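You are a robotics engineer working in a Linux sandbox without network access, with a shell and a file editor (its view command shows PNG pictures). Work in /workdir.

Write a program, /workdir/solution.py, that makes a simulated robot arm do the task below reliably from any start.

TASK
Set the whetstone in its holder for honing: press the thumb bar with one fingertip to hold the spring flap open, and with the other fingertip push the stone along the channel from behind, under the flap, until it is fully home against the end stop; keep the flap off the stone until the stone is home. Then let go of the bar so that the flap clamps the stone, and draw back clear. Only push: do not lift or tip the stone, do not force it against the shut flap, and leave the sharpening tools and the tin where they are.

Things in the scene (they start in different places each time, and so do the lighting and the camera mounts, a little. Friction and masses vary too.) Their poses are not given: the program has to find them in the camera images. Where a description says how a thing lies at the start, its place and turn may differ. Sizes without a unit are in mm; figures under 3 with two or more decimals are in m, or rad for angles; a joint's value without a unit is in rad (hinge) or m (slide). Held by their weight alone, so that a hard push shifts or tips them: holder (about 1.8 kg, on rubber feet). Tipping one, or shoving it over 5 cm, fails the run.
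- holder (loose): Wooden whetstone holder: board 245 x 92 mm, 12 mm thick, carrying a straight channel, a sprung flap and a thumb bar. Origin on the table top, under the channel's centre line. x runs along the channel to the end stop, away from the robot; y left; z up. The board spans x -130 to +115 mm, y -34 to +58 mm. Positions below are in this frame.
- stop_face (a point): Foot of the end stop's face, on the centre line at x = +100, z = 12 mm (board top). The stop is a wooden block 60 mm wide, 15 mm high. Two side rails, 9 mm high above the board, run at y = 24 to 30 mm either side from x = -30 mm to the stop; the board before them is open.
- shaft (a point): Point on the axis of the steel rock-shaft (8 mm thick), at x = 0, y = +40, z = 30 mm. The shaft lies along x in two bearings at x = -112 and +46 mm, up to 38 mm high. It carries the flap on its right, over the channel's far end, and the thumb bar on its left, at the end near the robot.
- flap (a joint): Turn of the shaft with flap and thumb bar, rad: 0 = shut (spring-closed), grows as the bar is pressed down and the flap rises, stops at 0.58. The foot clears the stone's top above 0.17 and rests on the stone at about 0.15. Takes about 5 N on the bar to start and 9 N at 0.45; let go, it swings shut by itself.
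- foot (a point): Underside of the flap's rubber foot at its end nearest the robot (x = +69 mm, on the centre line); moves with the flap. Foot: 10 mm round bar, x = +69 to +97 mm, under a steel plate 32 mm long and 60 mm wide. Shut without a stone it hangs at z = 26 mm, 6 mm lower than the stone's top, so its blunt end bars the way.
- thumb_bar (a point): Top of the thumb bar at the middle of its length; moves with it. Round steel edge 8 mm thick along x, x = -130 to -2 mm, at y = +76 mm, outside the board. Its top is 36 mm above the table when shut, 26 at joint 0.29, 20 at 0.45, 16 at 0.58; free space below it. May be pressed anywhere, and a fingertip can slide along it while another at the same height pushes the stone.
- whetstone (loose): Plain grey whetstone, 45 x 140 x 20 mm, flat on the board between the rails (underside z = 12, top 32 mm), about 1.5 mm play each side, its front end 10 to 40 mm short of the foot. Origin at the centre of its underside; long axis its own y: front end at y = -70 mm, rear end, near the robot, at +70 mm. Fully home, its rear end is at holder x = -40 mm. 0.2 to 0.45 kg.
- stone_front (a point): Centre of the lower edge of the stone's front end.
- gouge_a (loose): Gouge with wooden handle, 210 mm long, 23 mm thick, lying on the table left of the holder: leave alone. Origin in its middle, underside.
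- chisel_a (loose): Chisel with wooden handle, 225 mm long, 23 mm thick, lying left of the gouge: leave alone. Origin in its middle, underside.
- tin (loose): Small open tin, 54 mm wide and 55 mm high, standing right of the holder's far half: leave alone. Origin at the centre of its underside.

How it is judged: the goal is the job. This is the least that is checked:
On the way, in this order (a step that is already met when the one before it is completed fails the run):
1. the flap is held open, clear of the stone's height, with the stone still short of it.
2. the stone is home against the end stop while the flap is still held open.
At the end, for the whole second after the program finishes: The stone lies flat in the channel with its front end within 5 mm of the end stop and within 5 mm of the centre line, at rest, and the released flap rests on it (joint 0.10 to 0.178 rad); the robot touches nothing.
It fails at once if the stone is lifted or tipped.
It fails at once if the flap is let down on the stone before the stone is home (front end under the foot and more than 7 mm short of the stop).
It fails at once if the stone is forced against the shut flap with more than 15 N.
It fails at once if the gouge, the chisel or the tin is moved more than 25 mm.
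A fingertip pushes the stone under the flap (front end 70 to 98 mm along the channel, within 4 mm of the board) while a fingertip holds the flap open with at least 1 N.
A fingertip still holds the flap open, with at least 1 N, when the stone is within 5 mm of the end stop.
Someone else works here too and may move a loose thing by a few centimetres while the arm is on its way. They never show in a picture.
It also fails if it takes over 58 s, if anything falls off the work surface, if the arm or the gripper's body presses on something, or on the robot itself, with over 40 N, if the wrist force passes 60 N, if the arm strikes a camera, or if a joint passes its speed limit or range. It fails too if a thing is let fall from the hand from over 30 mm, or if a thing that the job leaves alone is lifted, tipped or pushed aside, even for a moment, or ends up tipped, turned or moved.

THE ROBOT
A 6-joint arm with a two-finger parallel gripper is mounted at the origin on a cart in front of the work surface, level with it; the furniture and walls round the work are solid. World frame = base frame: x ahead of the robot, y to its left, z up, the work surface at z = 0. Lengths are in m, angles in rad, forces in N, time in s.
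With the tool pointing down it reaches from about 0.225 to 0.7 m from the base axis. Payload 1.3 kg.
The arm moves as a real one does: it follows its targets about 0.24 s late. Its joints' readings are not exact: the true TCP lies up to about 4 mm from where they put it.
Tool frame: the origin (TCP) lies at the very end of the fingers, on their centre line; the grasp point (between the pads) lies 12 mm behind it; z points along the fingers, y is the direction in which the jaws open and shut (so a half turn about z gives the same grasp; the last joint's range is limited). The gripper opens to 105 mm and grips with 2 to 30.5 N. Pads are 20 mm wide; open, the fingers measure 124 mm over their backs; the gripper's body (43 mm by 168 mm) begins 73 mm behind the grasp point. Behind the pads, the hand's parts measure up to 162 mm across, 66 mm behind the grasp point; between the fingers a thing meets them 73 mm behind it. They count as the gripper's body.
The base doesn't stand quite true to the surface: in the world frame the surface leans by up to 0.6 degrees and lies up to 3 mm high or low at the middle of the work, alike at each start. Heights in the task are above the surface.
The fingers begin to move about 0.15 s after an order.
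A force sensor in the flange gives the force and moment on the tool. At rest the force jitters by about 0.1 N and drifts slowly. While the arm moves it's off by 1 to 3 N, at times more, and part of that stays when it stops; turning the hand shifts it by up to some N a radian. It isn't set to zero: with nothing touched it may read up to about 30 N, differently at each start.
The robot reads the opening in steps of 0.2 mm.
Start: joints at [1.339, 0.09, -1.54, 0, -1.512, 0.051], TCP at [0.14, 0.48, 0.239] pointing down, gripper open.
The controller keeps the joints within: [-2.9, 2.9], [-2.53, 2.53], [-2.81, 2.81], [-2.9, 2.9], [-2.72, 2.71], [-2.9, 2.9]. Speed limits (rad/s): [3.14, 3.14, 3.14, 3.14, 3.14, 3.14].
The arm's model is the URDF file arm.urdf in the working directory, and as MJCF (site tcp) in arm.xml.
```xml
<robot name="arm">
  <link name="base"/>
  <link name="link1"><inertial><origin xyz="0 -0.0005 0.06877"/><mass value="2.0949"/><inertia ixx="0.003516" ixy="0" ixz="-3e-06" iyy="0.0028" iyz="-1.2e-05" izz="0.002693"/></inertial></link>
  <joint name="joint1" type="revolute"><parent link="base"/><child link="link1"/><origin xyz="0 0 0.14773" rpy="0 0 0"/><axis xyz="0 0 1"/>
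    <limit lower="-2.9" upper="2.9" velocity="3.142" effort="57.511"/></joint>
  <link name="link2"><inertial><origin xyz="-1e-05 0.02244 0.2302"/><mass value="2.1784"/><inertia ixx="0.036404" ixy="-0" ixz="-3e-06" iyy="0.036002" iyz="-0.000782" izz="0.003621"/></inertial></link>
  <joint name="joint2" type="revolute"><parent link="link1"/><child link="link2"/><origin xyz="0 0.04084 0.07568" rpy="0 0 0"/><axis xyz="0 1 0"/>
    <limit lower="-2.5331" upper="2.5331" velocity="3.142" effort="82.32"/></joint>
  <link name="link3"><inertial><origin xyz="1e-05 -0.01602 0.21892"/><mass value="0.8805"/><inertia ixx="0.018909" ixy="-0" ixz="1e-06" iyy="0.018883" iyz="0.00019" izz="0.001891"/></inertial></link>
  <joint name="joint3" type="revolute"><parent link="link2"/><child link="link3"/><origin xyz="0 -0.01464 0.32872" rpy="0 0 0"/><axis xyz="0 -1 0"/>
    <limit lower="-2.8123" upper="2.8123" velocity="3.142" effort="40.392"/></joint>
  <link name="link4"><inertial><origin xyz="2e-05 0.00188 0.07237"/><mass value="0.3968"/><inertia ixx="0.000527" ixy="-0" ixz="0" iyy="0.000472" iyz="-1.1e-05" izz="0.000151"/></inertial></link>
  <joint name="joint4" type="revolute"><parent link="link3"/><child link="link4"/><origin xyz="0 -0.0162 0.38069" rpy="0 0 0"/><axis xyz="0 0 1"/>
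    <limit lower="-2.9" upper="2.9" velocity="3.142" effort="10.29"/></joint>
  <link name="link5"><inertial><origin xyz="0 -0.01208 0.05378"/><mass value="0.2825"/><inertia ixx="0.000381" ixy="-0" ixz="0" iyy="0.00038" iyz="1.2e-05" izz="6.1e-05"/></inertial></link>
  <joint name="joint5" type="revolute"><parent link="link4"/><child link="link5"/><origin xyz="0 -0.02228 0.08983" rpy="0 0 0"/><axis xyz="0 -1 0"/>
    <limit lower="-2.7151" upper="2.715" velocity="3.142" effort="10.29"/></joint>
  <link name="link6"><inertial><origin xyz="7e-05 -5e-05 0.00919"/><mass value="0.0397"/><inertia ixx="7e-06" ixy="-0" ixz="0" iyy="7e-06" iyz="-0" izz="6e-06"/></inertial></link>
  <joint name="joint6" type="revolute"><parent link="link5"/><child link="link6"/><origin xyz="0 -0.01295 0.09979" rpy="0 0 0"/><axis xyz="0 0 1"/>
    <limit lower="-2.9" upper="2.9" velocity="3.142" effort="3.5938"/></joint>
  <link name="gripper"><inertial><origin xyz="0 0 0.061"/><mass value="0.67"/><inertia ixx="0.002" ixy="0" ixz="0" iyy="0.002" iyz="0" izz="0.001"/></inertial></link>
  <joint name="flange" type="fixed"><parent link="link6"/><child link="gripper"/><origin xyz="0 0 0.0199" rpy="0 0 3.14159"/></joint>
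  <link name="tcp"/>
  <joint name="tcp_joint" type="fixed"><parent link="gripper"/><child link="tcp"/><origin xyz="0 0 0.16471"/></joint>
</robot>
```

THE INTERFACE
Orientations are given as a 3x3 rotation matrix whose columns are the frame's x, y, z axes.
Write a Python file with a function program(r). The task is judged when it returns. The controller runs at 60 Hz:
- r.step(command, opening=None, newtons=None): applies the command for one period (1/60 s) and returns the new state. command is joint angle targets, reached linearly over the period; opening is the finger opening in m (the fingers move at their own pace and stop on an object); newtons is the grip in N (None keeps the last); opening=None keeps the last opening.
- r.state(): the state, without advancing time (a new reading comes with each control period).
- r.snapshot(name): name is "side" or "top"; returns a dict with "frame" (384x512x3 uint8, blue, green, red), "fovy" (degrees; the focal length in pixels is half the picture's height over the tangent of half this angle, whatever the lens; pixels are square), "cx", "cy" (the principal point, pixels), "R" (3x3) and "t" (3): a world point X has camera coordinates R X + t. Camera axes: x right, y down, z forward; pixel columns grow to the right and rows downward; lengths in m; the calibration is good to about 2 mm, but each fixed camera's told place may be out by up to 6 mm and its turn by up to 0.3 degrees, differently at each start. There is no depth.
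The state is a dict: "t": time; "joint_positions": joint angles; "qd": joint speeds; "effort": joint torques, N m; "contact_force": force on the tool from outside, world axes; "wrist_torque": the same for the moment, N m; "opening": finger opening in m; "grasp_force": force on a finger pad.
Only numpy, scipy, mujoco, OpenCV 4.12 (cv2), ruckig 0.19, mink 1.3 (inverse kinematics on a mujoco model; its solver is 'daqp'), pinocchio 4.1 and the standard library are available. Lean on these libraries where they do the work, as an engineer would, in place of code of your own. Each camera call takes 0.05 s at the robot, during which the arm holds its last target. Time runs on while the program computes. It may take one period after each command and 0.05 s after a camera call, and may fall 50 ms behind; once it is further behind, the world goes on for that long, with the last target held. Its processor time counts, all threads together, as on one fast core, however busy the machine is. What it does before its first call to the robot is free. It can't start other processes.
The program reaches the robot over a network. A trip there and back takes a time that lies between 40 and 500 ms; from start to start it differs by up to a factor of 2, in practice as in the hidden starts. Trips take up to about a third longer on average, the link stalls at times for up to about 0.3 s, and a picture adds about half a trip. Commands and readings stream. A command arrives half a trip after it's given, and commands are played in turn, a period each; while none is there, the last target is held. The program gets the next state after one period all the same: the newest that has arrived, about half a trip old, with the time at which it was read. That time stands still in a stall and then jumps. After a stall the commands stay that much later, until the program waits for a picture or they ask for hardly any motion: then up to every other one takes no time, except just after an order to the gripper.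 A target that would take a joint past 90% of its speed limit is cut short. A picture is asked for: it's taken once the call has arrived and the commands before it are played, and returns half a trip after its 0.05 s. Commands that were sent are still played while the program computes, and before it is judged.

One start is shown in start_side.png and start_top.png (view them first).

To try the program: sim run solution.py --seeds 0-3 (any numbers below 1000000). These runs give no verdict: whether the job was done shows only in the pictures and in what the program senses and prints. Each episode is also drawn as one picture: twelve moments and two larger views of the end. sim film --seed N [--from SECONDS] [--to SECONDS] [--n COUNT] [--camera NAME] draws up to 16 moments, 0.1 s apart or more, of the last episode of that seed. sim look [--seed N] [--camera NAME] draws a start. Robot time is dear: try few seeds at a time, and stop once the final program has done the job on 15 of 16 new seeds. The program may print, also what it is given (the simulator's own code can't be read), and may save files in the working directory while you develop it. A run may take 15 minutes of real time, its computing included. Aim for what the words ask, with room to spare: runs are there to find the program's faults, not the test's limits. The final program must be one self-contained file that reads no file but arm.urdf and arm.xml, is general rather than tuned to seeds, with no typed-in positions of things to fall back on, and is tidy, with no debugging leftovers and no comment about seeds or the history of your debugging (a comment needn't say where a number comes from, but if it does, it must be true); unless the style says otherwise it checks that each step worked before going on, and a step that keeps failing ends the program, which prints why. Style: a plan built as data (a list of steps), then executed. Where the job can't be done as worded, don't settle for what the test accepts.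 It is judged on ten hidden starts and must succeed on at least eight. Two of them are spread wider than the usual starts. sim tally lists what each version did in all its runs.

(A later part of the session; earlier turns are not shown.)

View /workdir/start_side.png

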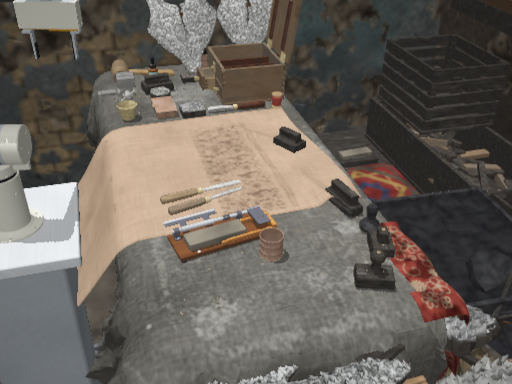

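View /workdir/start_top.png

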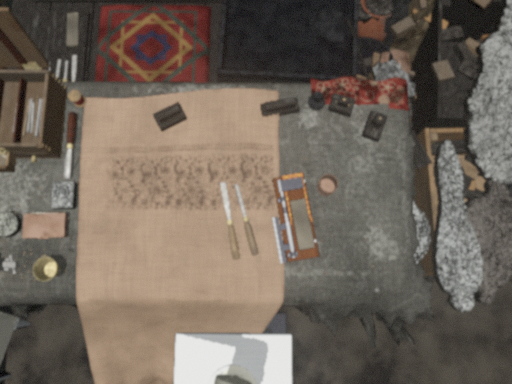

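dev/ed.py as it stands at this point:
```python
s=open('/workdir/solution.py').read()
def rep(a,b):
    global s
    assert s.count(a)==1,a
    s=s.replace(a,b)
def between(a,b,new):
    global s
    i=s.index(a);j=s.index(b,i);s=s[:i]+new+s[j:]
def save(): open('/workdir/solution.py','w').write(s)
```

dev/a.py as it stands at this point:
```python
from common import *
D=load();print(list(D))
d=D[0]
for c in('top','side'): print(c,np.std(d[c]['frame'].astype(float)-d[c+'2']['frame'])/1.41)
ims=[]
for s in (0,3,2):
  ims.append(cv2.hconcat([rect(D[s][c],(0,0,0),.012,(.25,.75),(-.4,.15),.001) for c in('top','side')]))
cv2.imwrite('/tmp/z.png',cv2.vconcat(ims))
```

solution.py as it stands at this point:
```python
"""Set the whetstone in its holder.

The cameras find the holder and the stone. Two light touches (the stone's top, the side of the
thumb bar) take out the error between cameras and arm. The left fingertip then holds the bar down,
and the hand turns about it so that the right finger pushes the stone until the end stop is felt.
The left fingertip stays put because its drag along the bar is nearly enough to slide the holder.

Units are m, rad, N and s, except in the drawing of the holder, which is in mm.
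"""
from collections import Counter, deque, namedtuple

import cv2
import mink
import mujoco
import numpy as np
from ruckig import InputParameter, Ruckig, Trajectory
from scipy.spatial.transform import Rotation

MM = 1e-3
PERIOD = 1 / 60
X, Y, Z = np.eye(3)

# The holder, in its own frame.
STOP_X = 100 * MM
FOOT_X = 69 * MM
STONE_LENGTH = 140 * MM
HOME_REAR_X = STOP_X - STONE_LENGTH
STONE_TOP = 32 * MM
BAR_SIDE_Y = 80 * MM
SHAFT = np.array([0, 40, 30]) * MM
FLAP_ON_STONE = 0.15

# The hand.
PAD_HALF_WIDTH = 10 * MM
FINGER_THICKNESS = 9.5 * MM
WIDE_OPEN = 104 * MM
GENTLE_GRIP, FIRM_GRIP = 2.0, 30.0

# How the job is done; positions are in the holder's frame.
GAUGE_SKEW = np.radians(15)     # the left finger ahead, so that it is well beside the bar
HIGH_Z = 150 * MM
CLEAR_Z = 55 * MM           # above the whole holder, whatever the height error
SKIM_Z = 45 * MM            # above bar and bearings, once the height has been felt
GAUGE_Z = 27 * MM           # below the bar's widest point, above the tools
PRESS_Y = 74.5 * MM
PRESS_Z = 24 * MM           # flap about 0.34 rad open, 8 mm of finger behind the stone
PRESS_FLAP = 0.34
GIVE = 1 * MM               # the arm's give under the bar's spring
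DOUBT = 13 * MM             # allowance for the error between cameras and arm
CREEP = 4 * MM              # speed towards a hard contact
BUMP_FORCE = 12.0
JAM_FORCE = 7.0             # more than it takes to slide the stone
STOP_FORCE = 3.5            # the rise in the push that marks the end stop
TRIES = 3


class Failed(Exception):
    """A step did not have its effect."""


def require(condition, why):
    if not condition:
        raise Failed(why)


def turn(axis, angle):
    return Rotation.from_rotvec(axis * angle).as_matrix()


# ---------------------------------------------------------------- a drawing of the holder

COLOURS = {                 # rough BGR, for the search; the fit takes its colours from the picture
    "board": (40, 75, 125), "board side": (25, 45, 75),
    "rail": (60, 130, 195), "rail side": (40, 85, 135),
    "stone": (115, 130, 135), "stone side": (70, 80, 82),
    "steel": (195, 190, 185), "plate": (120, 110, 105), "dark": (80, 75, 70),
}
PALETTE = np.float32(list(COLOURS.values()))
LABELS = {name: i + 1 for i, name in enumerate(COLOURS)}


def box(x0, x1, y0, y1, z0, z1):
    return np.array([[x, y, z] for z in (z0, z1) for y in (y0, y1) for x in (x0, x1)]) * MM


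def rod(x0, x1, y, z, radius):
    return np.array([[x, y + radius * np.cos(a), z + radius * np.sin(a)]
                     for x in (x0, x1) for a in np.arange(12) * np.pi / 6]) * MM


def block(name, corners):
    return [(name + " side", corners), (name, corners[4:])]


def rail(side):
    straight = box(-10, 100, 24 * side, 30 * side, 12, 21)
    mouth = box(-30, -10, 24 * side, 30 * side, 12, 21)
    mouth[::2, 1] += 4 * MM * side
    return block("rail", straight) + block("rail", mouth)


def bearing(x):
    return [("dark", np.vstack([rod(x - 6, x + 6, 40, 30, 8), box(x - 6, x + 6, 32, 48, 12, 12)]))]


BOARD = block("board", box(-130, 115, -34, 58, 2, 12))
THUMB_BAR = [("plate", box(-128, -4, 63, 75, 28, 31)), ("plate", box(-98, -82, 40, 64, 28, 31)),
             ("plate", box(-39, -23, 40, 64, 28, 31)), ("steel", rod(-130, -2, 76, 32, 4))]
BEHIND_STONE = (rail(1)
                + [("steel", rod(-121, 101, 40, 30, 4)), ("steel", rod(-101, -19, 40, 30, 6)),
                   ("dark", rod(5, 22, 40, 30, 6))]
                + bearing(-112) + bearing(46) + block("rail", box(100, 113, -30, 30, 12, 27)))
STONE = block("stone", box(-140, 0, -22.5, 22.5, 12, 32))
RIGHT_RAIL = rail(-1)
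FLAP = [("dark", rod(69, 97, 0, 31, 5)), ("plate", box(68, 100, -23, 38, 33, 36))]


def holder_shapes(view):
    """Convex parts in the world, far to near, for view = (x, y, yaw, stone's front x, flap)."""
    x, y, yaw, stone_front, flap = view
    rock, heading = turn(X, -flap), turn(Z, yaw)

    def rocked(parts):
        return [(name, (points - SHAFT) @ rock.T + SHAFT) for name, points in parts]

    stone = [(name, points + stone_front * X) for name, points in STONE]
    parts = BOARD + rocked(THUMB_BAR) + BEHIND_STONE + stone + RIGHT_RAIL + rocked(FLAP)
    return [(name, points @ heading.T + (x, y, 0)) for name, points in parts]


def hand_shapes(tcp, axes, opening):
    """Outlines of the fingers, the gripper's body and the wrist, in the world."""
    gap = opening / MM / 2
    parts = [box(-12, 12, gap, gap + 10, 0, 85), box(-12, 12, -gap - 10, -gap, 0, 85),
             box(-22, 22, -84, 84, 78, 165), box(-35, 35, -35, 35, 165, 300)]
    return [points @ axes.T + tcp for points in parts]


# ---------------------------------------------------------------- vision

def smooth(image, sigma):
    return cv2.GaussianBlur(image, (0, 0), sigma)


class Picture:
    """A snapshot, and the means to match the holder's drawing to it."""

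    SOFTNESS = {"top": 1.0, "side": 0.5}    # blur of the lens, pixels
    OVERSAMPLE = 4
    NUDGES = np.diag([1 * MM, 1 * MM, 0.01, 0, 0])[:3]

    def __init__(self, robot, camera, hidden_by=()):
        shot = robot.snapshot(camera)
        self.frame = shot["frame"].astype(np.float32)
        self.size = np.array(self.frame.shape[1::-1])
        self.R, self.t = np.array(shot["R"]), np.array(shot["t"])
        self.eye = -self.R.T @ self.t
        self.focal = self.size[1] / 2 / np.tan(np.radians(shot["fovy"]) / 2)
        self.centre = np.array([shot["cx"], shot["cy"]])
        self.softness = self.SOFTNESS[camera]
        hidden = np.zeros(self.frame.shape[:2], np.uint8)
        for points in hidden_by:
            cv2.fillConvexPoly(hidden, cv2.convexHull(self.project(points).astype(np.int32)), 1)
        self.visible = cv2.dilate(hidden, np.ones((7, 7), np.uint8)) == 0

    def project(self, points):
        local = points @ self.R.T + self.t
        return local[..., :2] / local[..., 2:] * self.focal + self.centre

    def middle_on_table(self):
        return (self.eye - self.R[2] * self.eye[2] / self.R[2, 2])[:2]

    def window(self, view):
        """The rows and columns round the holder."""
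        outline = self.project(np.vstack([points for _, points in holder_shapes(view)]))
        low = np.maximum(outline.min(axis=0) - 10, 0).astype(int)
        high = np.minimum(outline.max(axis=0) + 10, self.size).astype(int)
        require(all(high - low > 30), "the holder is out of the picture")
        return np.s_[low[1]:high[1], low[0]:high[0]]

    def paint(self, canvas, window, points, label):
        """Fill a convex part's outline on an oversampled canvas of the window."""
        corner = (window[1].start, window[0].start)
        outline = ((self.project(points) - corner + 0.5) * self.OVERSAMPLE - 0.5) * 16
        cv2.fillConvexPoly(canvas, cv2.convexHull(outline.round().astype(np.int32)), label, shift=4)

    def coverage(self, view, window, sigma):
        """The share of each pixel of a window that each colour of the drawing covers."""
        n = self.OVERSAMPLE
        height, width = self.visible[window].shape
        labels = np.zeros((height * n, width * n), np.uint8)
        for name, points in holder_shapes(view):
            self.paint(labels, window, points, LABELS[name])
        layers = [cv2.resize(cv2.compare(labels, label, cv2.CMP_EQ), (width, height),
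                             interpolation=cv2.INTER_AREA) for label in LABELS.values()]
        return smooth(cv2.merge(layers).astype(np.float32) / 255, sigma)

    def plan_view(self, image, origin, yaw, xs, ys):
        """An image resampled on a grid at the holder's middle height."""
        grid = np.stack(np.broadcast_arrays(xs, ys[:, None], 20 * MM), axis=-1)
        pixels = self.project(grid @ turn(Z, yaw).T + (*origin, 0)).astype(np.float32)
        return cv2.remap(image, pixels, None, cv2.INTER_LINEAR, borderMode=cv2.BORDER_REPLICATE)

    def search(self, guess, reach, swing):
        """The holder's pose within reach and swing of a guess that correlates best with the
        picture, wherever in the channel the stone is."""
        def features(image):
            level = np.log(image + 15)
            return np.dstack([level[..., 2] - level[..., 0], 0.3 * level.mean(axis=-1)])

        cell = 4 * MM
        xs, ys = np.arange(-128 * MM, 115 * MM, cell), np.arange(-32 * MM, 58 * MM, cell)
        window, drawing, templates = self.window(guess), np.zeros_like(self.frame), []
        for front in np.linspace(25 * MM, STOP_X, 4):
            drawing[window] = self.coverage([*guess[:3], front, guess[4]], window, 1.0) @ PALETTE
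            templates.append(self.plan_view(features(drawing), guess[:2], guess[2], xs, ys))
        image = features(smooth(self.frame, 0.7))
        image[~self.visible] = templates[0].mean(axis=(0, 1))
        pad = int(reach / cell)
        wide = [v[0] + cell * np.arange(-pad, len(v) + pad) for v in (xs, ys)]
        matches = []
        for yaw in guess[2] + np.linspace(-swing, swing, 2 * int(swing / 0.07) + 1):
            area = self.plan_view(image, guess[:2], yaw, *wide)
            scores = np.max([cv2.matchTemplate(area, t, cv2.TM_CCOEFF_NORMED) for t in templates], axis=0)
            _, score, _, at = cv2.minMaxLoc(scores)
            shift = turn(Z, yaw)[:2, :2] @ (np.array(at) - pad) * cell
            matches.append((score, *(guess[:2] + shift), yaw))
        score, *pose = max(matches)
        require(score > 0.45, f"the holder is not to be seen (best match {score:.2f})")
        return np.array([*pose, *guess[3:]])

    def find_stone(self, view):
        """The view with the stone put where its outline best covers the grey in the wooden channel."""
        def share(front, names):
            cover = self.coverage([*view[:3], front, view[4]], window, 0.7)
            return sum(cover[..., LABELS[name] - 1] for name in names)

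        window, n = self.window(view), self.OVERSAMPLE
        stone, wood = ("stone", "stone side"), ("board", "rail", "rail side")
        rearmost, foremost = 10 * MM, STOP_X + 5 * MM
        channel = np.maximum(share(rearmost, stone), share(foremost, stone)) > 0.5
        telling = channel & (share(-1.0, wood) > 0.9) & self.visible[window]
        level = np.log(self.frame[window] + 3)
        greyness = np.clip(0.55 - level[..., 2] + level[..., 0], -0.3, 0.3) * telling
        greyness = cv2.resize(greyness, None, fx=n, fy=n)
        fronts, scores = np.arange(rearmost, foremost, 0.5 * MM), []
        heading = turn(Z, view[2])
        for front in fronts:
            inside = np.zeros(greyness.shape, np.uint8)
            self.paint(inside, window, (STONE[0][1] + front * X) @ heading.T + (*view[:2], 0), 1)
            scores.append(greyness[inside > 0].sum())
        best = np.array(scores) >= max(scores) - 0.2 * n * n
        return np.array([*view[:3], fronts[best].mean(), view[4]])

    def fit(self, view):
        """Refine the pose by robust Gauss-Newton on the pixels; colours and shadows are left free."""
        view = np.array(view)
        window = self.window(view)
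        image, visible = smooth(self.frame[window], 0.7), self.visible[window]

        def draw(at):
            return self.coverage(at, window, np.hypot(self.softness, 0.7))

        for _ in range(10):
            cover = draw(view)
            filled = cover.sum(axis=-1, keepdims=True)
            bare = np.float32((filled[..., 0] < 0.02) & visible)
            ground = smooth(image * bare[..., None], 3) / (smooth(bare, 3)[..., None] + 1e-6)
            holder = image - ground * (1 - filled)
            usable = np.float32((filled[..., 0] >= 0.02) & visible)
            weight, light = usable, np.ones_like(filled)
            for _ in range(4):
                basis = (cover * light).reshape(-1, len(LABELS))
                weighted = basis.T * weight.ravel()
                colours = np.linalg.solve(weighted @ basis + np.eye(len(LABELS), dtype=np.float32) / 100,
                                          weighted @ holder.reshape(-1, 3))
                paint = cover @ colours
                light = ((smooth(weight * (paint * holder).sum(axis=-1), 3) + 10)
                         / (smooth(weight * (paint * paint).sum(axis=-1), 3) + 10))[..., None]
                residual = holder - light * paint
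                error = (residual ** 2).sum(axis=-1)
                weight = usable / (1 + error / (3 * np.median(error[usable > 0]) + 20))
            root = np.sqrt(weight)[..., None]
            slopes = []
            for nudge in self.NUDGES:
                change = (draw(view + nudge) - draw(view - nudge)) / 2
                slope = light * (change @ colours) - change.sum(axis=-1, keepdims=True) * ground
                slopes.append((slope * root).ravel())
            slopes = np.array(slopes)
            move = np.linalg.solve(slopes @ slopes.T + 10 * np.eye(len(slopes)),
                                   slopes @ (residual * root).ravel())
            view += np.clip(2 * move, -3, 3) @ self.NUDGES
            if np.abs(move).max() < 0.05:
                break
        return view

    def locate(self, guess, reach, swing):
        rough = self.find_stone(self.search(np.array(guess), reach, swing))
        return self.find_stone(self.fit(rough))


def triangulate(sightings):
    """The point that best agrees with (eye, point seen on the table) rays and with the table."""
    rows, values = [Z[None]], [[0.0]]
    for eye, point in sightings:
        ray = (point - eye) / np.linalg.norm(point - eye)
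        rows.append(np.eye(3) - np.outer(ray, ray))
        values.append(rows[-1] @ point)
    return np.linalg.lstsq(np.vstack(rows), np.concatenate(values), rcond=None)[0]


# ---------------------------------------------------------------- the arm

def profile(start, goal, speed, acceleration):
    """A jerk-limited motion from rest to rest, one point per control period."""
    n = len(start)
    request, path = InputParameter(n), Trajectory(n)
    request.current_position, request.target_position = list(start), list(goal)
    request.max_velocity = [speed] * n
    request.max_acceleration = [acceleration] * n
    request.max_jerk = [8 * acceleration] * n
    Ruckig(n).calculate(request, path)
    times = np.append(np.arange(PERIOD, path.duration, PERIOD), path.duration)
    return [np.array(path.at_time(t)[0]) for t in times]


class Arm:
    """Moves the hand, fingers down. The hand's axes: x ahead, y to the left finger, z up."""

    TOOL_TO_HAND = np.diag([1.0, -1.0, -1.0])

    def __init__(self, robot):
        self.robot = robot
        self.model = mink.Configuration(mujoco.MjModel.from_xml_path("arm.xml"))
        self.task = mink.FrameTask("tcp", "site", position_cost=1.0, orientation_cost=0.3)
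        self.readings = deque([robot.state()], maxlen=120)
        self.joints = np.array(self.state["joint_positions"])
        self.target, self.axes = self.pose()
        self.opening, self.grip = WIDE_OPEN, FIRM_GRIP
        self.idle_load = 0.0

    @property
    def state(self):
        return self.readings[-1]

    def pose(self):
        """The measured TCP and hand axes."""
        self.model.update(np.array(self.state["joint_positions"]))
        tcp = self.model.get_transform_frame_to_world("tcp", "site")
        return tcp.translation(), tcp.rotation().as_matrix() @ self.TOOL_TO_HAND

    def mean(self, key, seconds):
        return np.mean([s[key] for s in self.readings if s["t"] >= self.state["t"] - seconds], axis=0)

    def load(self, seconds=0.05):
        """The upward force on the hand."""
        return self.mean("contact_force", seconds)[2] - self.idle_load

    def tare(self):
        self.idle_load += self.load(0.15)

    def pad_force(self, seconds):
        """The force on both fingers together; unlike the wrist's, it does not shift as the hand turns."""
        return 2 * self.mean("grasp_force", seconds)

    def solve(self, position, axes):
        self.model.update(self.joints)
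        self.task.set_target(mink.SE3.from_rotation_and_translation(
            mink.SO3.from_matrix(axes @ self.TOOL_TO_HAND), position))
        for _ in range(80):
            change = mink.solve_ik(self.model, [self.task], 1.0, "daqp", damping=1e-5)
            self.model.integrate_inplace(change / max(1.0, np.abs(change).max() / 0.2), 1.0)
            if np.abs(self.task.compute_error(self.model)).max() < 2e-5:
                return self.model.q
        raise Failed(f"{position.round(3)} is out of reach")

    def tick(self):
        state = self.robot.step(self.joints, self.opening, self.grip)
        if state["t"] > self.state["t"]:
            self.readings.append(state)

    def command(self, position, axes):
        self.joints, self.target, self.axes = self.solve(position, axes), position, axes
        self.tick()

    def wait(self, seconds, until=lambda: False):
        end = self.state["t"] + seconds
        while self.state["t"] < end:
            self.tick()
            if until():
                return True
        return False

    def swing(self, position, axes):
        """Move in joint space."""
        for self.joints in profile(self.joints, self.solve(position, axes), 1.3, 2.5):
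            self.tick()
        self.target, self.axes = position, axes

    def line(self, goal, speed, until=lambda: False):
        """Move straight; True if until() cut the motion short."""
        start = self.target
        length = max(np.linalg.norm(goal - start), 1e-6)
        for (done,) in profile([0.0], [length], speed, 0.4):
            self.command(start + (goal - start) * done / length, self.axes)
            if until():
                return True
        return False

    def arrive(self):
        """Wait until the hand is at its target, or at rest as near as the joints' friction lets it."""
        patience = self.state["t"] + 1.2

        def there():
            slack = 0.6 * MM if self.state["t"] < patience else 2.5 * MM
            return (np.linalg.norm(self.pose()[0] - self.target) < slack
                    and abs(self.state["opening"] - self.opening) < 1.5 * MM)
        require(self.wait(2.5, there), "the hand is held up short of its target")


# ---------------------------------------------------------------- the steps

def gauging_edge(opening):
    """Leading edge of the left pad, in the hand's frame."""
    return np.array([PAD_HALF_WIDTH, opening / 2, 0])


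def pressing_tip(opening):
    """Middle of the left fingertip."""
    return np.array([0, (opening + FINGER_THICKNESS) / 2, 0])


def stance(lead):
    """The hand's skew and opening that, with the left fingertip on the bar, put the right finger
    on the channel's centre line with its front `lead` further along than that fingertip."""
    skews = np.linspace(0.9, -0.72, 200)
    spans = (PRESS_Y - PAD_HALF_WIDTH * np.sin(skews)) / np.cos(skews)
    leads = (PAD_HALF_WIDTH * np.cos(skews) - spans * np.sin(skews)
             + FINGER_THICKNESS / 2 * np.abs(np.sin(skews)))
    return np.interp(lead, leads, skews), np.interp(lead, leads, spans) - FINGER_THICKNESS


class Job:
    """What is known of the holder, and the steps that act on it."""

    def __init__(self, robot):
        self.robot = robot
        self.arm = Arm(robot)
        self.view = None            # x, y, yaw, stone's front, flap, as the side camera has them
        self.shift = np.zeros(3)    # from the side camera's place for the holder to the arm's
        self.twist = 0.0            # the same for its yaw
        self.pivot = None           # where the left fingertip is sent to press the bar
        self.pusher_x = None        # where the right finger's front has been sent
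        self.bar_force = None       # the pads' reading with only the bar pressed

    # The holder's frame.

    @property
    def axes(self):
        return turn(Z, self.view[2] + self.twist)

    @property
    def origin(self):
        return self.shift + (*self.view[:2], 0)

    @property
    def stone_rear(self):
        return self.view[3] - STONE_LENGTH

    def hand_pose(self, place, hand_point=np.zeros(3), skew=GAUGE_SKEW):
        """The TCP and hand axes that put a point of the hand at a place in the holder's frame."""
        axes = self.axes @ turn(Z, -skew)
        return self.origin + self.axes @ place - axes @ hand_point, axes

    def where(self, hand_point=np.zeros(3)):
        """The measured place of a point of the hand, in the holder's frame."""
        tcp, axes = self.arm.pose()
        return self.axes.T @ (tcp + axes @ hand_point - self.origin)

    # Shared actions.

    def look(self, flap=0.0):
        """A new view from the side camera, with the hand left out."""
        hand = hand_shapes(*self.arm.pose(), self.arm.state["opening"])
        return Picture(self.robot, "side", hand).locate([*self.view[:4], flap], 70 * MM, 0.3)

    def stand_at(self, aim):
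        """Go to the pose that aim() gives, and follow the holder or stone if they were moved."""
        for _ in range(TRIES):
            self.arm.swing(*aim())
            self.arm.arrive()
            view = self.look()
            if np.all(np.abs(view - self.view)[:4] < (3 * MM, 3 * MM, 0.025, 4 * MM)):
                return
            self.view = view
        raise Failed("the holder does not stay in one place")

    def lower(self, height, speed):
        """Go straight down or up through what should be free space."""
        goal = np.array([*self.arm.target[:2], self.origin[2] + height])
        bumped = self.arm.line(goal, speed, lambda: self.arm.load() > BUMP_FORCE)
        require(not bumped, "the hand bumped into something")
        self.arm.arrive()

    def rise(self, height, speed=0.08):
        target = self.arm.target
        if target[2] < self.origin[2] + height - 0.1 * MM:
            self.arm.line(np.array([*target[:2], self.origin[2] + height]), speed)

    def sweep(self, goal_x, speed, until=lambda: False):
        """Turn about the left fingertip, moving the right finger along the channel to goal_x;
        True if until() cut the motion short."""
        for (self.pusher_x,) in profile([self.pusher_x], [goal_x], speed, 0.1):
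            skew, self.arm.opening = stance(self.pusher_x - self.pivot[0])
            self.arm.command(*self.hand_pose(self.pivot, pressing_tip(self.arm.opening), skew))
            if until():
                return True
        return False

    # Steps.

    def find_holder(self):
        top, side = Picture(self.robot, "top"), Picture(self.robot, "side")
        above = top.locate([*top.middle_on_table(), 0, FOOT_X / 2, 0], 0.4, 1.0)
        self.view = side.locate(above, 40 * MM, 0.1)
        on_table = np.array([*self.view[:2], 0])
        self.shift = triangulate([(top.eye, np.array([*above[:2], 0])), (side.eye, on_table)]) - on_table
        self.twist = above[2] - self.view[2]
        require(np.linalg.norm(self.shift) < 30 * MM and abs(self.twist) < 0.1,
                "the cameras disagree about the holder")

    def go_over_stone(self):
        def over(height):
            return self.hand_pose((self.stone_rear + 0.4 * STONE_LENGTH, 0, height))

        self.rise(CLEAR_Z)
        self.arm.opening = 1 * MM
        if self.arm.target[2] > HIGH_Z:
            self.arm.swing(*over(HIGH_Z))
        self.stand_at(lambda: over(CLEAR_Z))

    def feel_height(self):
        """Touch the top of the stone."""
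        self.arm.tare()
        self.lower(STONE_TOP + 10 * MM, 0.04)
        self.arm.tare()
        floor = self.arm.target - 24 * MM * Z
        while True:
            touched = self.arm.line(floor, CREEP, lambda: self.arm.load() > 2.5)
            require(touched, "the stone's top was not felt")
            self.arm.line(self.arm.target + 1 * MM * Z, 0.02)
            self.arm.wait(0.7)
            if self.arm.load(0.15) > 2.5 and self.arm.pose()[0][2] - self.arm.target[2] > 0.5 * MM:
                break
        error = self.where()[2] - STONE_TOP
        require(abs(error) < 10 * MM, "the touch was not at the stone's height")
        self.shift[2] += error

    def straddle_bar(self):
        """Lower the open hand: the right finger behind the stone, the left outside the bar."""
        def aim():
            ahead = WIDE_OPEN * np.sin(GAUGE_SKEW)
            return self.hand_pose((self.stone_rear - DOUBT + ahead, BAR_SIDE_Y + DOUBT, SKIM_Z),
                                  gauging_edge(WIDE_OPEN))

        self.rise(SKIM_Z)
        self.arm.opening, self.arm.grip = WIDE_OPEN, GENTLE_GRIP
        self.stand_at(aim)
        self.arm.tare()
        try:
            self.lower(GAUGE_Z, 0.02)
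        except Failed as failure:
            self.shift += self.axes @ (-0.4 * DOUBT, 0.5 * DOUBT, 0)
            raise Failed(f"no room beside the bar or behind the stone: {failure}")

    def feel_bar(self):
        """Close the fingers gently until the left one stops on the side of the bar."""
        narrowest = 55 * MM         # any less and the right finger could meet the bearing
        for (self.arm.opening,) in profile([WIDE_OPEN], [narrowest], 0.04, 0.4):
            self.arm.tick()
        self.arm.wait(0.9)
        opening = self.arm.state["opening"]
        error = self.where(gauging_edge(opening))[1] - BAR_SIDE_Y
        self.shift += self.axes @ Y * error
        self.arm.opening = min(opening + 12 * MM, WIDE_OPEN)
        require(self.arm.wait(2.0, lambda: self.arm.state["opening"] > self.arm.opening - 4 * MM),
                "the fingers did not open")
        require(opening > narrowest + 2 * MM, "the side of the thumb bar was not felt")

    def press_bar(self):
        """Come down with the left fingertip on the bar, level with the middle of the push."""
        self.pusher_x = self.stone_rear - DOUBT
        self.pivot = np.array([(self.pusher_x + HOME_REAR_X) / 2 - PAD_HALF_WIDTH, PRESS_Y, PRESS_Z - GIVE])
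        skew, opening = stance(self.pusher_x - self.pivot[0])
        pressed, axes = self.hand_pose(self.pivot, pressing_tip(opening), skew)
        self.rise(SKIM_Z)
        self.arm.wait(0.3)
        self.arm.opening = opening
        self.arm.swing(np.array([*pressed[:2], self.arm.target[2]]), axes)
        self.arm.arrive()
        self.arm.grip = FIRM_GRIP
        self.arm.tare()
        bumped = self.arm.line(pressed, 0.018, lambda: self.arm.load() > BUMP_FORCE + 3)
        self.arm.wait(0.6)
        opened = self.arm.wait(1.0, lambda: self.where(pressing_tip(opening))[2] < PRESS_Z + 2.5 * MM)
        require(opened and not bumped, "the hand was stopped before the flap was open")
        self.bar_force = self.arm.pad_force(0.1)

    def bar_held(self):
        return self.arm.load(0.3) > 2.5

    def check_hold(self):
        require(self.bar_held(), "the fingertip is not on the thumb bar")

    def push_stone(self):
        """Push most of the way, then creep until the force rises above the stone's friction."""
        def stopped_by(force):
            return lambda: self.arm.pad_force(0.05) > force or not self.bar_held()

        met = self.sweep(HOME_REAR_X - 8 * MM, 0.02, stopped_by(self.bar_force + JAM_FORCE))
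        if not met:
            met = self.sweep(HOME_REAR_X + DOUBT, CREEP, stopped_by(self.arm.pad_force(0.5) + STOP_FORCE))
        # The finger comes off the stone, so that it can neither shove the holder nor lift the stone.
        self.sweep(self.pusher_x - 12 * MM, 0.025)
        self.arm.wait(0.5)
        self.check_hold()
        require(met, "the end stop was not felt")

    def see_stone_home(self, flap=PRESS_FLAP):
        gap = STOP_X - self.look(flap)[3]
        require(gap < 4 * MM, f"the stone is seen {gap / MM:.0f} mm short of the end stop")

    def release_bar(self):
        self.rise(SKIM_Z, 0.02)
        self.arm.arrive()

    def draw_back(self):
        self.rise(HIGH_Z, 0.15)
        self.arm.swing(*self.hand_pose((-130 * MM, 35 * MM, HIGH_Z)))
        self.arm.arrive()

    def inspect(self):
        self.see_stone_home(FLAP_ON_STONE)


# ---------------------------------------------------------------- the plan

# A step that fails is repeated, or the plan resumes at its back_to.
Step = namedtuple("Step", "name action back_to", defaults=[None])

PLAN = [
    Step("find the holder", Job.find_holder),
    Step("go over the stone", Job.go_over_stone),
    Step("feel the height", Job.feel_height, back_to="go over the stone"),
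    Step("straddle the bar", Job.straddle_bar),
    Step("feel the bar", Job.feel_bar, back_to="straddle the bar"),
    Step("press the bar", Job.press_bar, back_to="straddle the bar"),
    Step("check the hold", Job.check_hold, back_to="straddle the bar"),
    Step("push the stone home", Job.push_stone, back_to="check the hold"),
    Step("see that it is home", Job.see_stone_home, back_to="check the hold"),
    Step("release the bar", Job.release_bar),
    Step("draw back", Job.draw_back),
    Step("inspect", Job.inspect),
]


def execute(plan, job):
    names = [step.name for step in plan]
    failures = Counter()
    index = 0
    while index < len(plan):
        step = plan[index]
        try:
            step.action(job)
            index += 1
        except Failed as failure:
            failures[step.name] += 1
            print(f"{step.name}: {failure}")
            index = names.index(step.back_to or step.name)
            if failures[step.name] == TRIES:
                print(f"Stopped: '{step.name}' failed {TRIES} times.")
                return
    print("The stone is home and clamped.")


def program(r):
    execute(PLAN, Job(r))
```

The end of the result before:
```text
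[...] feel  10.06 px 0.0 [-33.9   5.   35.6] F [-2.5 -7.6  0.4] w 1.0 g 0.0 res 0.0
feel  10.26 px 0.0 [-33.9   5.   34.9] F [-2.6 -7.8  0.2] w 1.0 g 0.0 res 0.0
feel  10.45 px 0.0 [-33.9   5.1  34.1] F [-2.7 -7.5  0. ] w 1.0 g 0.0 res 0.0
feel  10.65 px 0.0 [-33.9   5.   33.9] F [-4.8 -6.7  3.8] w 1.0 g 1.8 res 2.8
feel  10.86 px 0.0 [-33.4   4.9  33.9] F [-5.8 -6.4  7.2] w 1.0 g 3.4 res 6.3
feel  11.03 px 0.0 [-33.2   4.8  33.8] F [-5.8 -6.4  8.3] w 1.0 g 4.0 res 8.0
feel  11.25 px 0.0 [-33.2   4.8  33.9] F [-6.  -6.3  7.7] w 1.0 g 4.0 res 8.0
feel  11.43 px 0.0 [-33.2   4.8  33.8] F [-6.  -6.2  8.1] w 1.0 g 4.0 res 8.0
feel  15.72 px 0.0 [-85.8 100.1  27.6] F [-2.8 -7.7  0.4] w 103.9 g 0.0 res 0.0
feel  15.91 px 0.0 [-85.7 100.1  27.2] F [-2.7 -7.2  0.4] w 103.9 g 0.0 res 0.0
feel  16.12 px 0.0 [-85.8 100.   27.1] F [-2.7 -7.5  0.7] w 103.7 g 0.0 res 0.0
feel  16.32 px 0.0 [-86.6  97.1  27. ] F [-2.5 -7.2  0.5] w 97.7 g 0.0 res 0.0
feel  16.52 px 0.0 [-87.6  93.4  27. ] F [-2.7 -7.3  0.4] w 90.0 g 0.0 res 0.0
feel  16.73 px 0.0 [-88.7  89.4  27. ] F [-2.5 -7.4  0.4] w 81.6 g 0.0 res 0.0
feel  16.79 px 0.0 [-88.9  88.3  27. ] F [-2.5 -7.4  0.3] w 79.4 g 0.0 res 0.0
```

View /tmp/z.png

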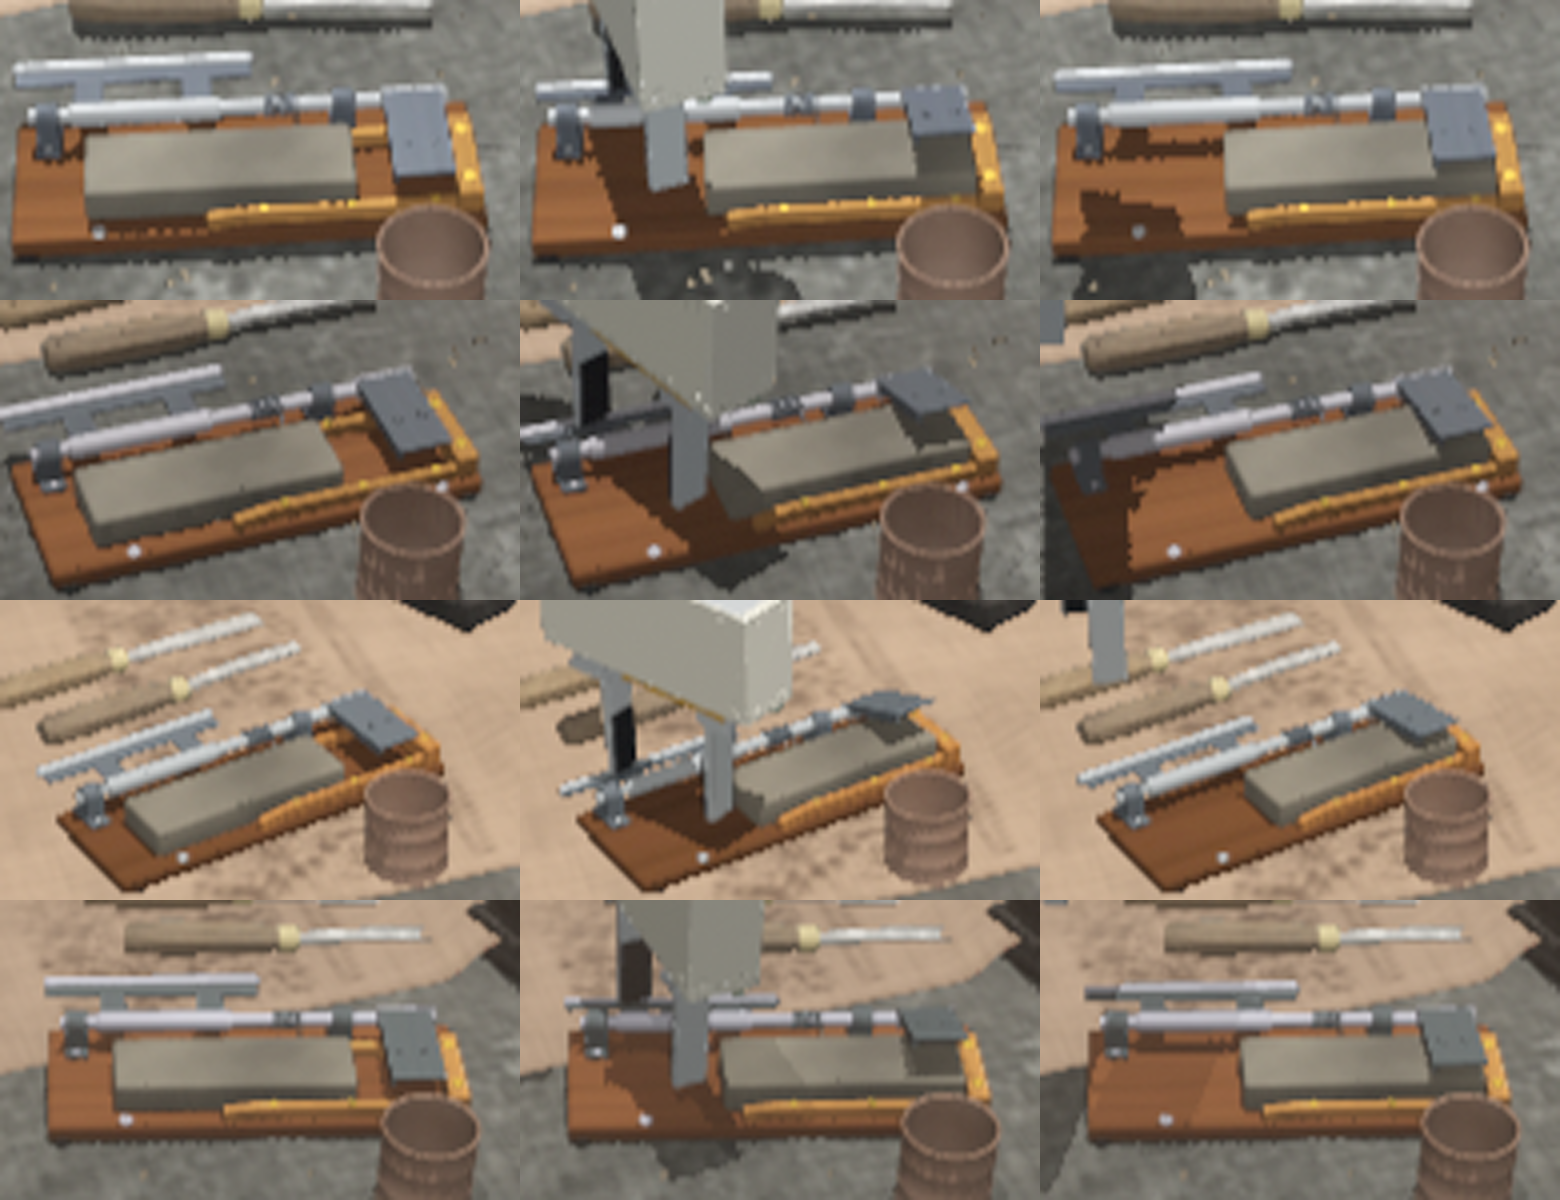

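```bash
cd /workdir/dev; python3 - <<'E'
from ed import *
rep("self.shift = triangulate([(top.eye, np.array([*above[:2], 0])), (side.eye, on_table)]) - on_table",
    "origin = triangulate([(top.eye, np.array([*above[:2], 0])), (side.eye, on_table)])\n        self.shift = (origin - on_table) * (1, 1, 0)")
rep("(3 * MM, 3 * MM, 0.025, 4 * MM)","(3 * MM, 4 * MM, 0.04, 4 * MM)")
between('    def lower(','    def sweep','''    def lower(self, height, speed):
        """Go straight down through what should be free space."""
        goal = np.array([*self.arm.target[:2], self.origin[2] + height])
        if not self.arm.line(goal, speed, self.arm.touching):
            self.arm.arrive()
        require(not self.arm.touching(), "the hand bumped into something")

    def rise(self, height, speed=0.08):
        """Go straight up, unless the hand is that high already."""
        goal = np.array([*self.arm.target[:2], self.origin[2] + height])
        if self.arm.target[2] < goal[2]:
            self.arm.line(goal, speed)
        require(self.arm.wait(2.0, lambda: self.where()[2] > height - 5 * MM), "the hand did not rise")

''')
rep('''    def solve(''','''    def touching(self):
        return self.pad_force(0.03) > 1.5 or self.load() > 6.0

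    def solve(''')
between('        self.lower(STONE_TOP + 10','    def straddle_bar','''        self.lower(STONE_TOP + 12 * MM, 0.04)
        touched = self.arm.line(self.arm.target - 24 * MM * Z, CREEP, self.arm.touching)
        require(touched, "the stone's top was not felt")
        self.shift[2] += self.where()[2] - STONE_TOP
        self.felt_at = self.view[:2]

''')
rep('''        self.pivot = None ''','''        self.felt_at = None         # where the holder was seen when its height was felt
        self.pivot = None ''')
rep('''        self.stand_at(aim)
''','''        self.stand_at(aim)
        require(np.linalg.norm(self.view[:2] - self.felt_at) < 10 * MM,
                "the holder has moved since its height was felt")
''')
rep('Job.straddle_bar)','Job.straddle_bar, back_to="go over the stone")')
rep('''        self.rise(SKIM_Z)
        self.arm.wait(0.3)
''','''        self.rise(SKIM_Z)
''')
rep("self.arm.load() > BUMP_FORCE + 3","self.arm.load() > PRESS_LIMIT")
rep("BUMP_FORCE = 12.0\n","PRESS_LIMIT = 15.0          # more than the bar's spring gives\n")
rep("met = self.sweep(HOME_REAR_X + DOUBT, CREEP, stopped_by(self.arm.pad_force(0.5) + STOP_FORCE))",
    "sliding = self.arm.pad_force(0.5)\n            met = self.sweep(HOME_REAR_X + 1.5 * DOUBT, CREEP, stopped_by(sliding + STOP_FORCE))")
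between('    def see_stone_home','    def release_bar','''    def see_stone_home(self, flap=PRESS_FLAP, tolerance=7 * MM):
        """Tell the end stop from a jam; beside the hand and in its shadow the stone is seen less well."""
        gap = STOP_X - self.look(flap)[3]
        require(gap < tolerance, f"the stone is seen {gap / MM:.0f} mm short of the end stop")

''')
rep("self.see_stone_home(FLAP_ON_STONE)","self.see_stone_home(FLAP_ON_STONE, tolerance=4 * MM)")
rep('''        self.rise(SKIM_Z, 0.02)
        self.arm.arrive()
''','''        self.rise(SKIM_Z, 0.02)
        require(self.arm.pad_force(0.05) < 1.5, "a finger is still touching something")
''')
rep("        self.opening, self.grip = WIDE_OPEN, FIRM_GRIP","        self.opening, self.grip = WIDE_OPEN, GENTLE_GRIP")
rep('''        self.arm.opening = min(opening''','''        self.arm.opening = min(opening''')
save()
E
cd ..; rm data/r_*; cat solution.py dev/tail.py > logged.py; sim run logged.py --seeds 100-105 | grep -v -e 'check the hold tip' -e 'draw back' -e 'release the' -e 'see that it is tip' -e 'inspect  ' -e drawn| cut -c1-165
```

```text
seed 100: ran (37.96 s, 3.25 s of it while the program computed)
  peaks (forces smoothed over 0.04 s; joint_speed as a share of its limit): {'wrist_N': 13.59, 'joint_speed': 0.41}
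  printed:
      0.0 find the holde tip [-653.3  574.3  237.2] F -10.1 shift [ 1.  -2.7  0. ] w 105.2 px 0.0 res 0.0 [ 556.6 -231.6 -289.9   58.8    0. ]
         look d [ 0.  -0.6 13.7] stone 58.3 flap 0.00
      5.6 go over the st tip [-23.6   5.1  55.5] F -9.7 shift [ 1.  -2.7  0. ] w 1.0 px 0.0 res 0.0 
      9.9 feel the heigh tip [-23.9   5.   32. ] F 1.1 shift [ 1.  -2.7  3.9] w 1.0 px 0.0 res 1.3 
         look d [-0.2 -0.3 14.7] stone 58.5 flap 0.00
     14.5 straddle the b tip [-75.8 100.1  27.6] F 0.2 shift [ 1.  -2.7  3.9] w 103.9 px 0.0 res 0.0 
     17.4 feel the bar   tip [-77.6  91.5  26.7] F -0.2 shift [2.9 4.1 3.9] w 97.5 px 0.0 res 0.7 
     21.8 press the bar  tip [-76.8  74.7  25. ] F 8.6 shift [2.9 4.1 3.9] w 66.7 px -94.2 res 8.0 
     29.9 push the stone tip [-77.1  75.9  21.8] F 8.7 shift [2.9 4.1 3.9] w 70.9 px -44.1 res 8.4 
         look d [-0.1 -0.2 12.3] stone 100.3 flap 0.34
         look d [0.  0.3 1.1] stone 100.8 flap 0.15
    The stone is home and clamped.
    data/r_556_231.pkl
seed 101: ran (38.14 s, 3.32 s of it while the program computed)
  peaks (forces smoothed over 0.04 s; joint_speed as a share of its limit): {'wrist_N': 13.3, 'joint_speed': 0.41}
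  printed:
      0.0 find the holde tip [-353.2  801.7  237.2] F -7.3 shift [ 1.5  0.7 -0. ] w 105.2 px 0.0 res 0.0 [ 483.7 -284.2   37.9   43.     0. ]
         look d [ 0.1 -0.2 -0.3] stone 42.8 flap 0.00
      5.8 go over the st tip [-39.4   5.   55.5] F -7.0 shift [ 1.5  0.7 -0. ] w 1.0 px 0.0 res 0.0 
      9.9 feel the heigh tip [-39.6   5.   32. ] F 1.3 shift [1.5 0.7 4.4] w 1.0 px 0.0 res 1.5 
         look d [ 0.1 -0.2  7.4] stone 41.3 flap 0.00
     14.7 straddle the b tip [-91.6 100.1  27.5] F 0.5 shift [1.5 0.7 4.4] w 103.9 px 0.0 res 0.0 
     17.4 feel the bar   tip [-94.2  90.9  26.8] F 1.1 shift [ 1.5 -0.1  4.4] w 81.3 px 0.0 res 1.0 
     21.5 press the bar  tip [-84.4  74.1  24.9] F 7.9 shift [ 1.5 -0.1  4.4] w 69.2 px -110.0 res 7.5 
     30.2 push the stone tip [-85.5  72.9  22.6] F 10.1 shift [ 1.5 -0.1  4.4] w 73.9 px -44.8 res 8.7 
         look d [ 0.5 -0.6 10.8] stone 100.0 flap 0.34
         look d [0.  0.2 0.6] stone 101.8 flap 0.15
    The stone is home and clamped.
    data/r_483_284.pkl
seed 102: ran (36.14 s, 2.85 s of it while the program computed)
  peaks (forces smoothed over 0.04 s; joint_speed as a share of its limit): {'wrist_N': 12.7, 'joint_speed': 0.41}
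  printed:
      0.0 find the holde tip [-560.1  619.8  237.2] F -2.4 shift [ 7.2 13.3 -0. ] w 105.2 px 0.0 res 0.0 [ 559.7 -199.7 -144.9   50.5    0. ]
         look d [-0.2 -0.1  0.2] stone 50.8 flap 0.00
      5.6 go over the st tip [-31.9   5.1  55.5] F -1.8 shift [ 7.2 13.3 -0. ] w 1.0 px 0.0 res 0.0 
      9.9 feel the heigh tip [-32.1   5.   32. ] F 0.7 shift [ 7.2 13.3  3.9] w 1.0 px 0.0 res 1.0 
         look d [-0.1 -0.1  6.8] stone 49.5 flap 0.00
     14.5 straddle the b tip [-84.1 100.1  27.6] F 0.4 shift [ 7.2 13.3  3.9] w 103.9 px 0.0 res 0.0 
     17.4 feel the bar   tip [-87.1  92.2  26.9] F 0.1 shift [ 6.9 10.5  3.9] w 78.6 px 0.0 res 0.0 
     21.5 press the bar  tip [-80.4  74.6  25.3] F 8.0 shift [ 6.9 10.5  3.9] w 68.0 px -102.5 res 7.6 
     28.4 push the stone tip [-81.   73.9  22. ] F 8.1 shift [ 6.9 10.5  3.9] w 70.2 px -50.2 res 8.5 
         look d [ 0.1 -0.5 12.8] stone 98.8 flap 0.34
         look d [0.  0.2 2.1] stone 98.8 flap 0.15
    The stone is home and clamped.
    data/r_559_199.pkl
seed 103: ran (45.53 s, 4.07 s of it while the program computed)
  peaks (forces smoothed over 0.04 s; joint_speed as a share of its limit): {'wrist_N': 11.19, 'joint_speed': 0.41}
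  printed:
      0.0 find the holde tip [-265.2  888.5  237.2] F 19.2 shift [ 2.7 -1.6  0. ] w 105.2 px 0.0 res 0.0 [ 536.1 -311.2  213.8   56.     0. ]
         look d [-0.2 -0.1  1.5] stone 56.0 flap 0.00
      6.1 go over the st tip [-26.4   4.9  55.5] F 19.7 shift [ 2.7 -1.6  0. ] w 1.0 px 0.0 res 0.0 
     10.5 feel the heigh tip [-26.6   5.   32. ] F 0.7 shift [ 2.7 -1.6  4.1] w 1.0 px 0.0 res 1.3 
         look d [-0.2  0.4  2.2] stone 54.3 flap 0.00
     15.3 straddle the b tip [-78.6 100.1  27.6] F 0.4 shift [ 2.7 -1.6  4.1] w 103.9 px 0.0 res 0.0 
     18.1 feel the bar   tip [-83.8  91.8  27. ] F -0.3 shift [  5.1 -12.4   4.1] w 65.5 px 0.0 res 1.1 
    feel the bar: the side of the thumb bar was not felt
         look d [-0.1  0.3  3. ] stone 54.5 flap 0.00
     22.5 straddle the b tip [-78.5 100.1  27.5] F 0.3 shift [  5.1 -12.4   4.1] w 103.9 px 0.0 res 0.0 
     25.4 feel the bar   tip [-82.4  91.   26.9] F 0.7 shift [  6.  -16.2   4.1] w 77.6 px 0.0 res 0.4 
     29.4 press the bar  tip [-77.8  74.1  25.4] F 8.0 shift [  6.  -16.2   4.1] w 67.2 px -97.0 res 7.4 
     37.1 push the stone tip [-78.8  72.5  22.9] F 9.8 shift [  6.  -16.2   4.1] w 70.7 px -46.0 res 8.5 
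         look d [-0.2  0.   6.3] stone 99.0 flap 0.34
         look d [0.  0.5 1.4] stone 101.3 flap 0.15
    The stone is home and clamped.
    data/r_536_311.pkl
seed 104: ran (39.79 s, 3.01 s of it while the program computed)
  peaks (forces smoothed over 0.04 s; joint_speed as a share of its limit): {'wrist_N': 12.28, 'joint_speed': 0.41}
  printed:
      0.0 find the holde tip [-577.1  575.9  237.2] F 12.9 shift [-1.2 -0.6  0. ] w 105.2 px 0.0 res 0.0 [ 523.5 -191.5 -250.4   44.3    0. ]
         look d [ 0.1 -1.  13.7] stone 43.8 flap 0.00
      5.8 go over the st tip [-38.1   5.1  55.5] F 13.5 shift [-1.2 -0.6  0. ] w 1.0 px 0.0 res 0.0 
     10.0 feel the heigh tip [-38.4   5.   32. ] F 0.5 shift [-1.2 -0.6  4.2] w 1.0 px 0.0 res 0.8 
         look d [ 0.2 -0.   0.4] stone 43.3 flap 0.00
     14.7 straddle the b tip [-90.3 100.1  27.6] F 0.5 shift [-1.2 -0.6  4.2] w 103.9 px 0.0 res 0.0 
     17.5 feel the bar   tip [-92.9  91.4  26.9] F -0.0 shift [-1.3 -1.   4.2] w 82.1 px 0.0 res 0.0 
     21.8 press the bar  tip [-83.5  74.6  25.1] F 8.0 shift [-1.3 -1.   4.2] w 68.9 px -108.7 res 7.7 
     31.5 push the stone tip [-83.9  73.9  22.2] F 8.4 shift [-1.3 -1.   4.2] w 75.4 px -40.5 res 8.2 
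         look d [ 0.1 -0.7 13.8] stone 100.3 flap 0.34
         look d [0.4 0.4 0.8] stone 100.8 flap 0.15
    The stone is home and clamped.
    data/r_523_191.pkl
seed 105: ran (36.24 s, 3.41 s of it while the program computed)
  peaks (forces smoothed over 0.04 s; joint_speed as a share of its limit): {'wrist_N': 14.27, 'joint_speed': 0.41}
  printed:
      0.0 find the holde tip [-432.7  555.7  237.2] F 10.0 shift [ 3.  11.7 -0. ] w 105.2 px 0.0 res 0.0 [512.8 -72.8 -27.8  44.8   0. ]
         look d [ 0.4 -0.1  2.4] stone 44.5 flap 0.00
      5.5 go over the st tip [-37.6   5.1  55.5] F 10.7 shift [ 3.  11.7 -0. ] w 1.0 px 0.0 res 0.0 
      9.6 feel the heigh tip [-37.9   5.1  32. ] F 0.4 shift [ 3.  11.7  4.2] w 1.0 px 0.0 res 1.2 
         look d [0.3 0.1 2. ] stone 44.0 flap 0.00
     14.3 straddle the b tip [-89.8 100.1  27.6] F 0.6 shift [ 3.  11.7  4.2] w 103.9 px 0.0 res 0.0 
     17.1 feel the bar   tip [-94.4  91.4  26.9] F 0.5 shift [3.  3.8 4.2] w 67.0 px 0.0 res 0.2 
     21.1 press the bar  tip [-83.3  74.7  25. ] F 8.4 shift [3.  3.8 4.2] w 68.9 px -108.2 res 7.9 
     28.2 push the stone tip [-83.9  73.8  22. ] F 8.1 shift [3.  3.8 4.2] w 70.9 px -50.9 res 8.1 
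         look d [ 0.2 -0.8  4.5] stone 99.8 flap 0.34
         look d [0.3 0.1 0.4] stone 100.5 flap 0.15
    The stone is home and clamped.
    data/r_512_72.pkl
6 run
```

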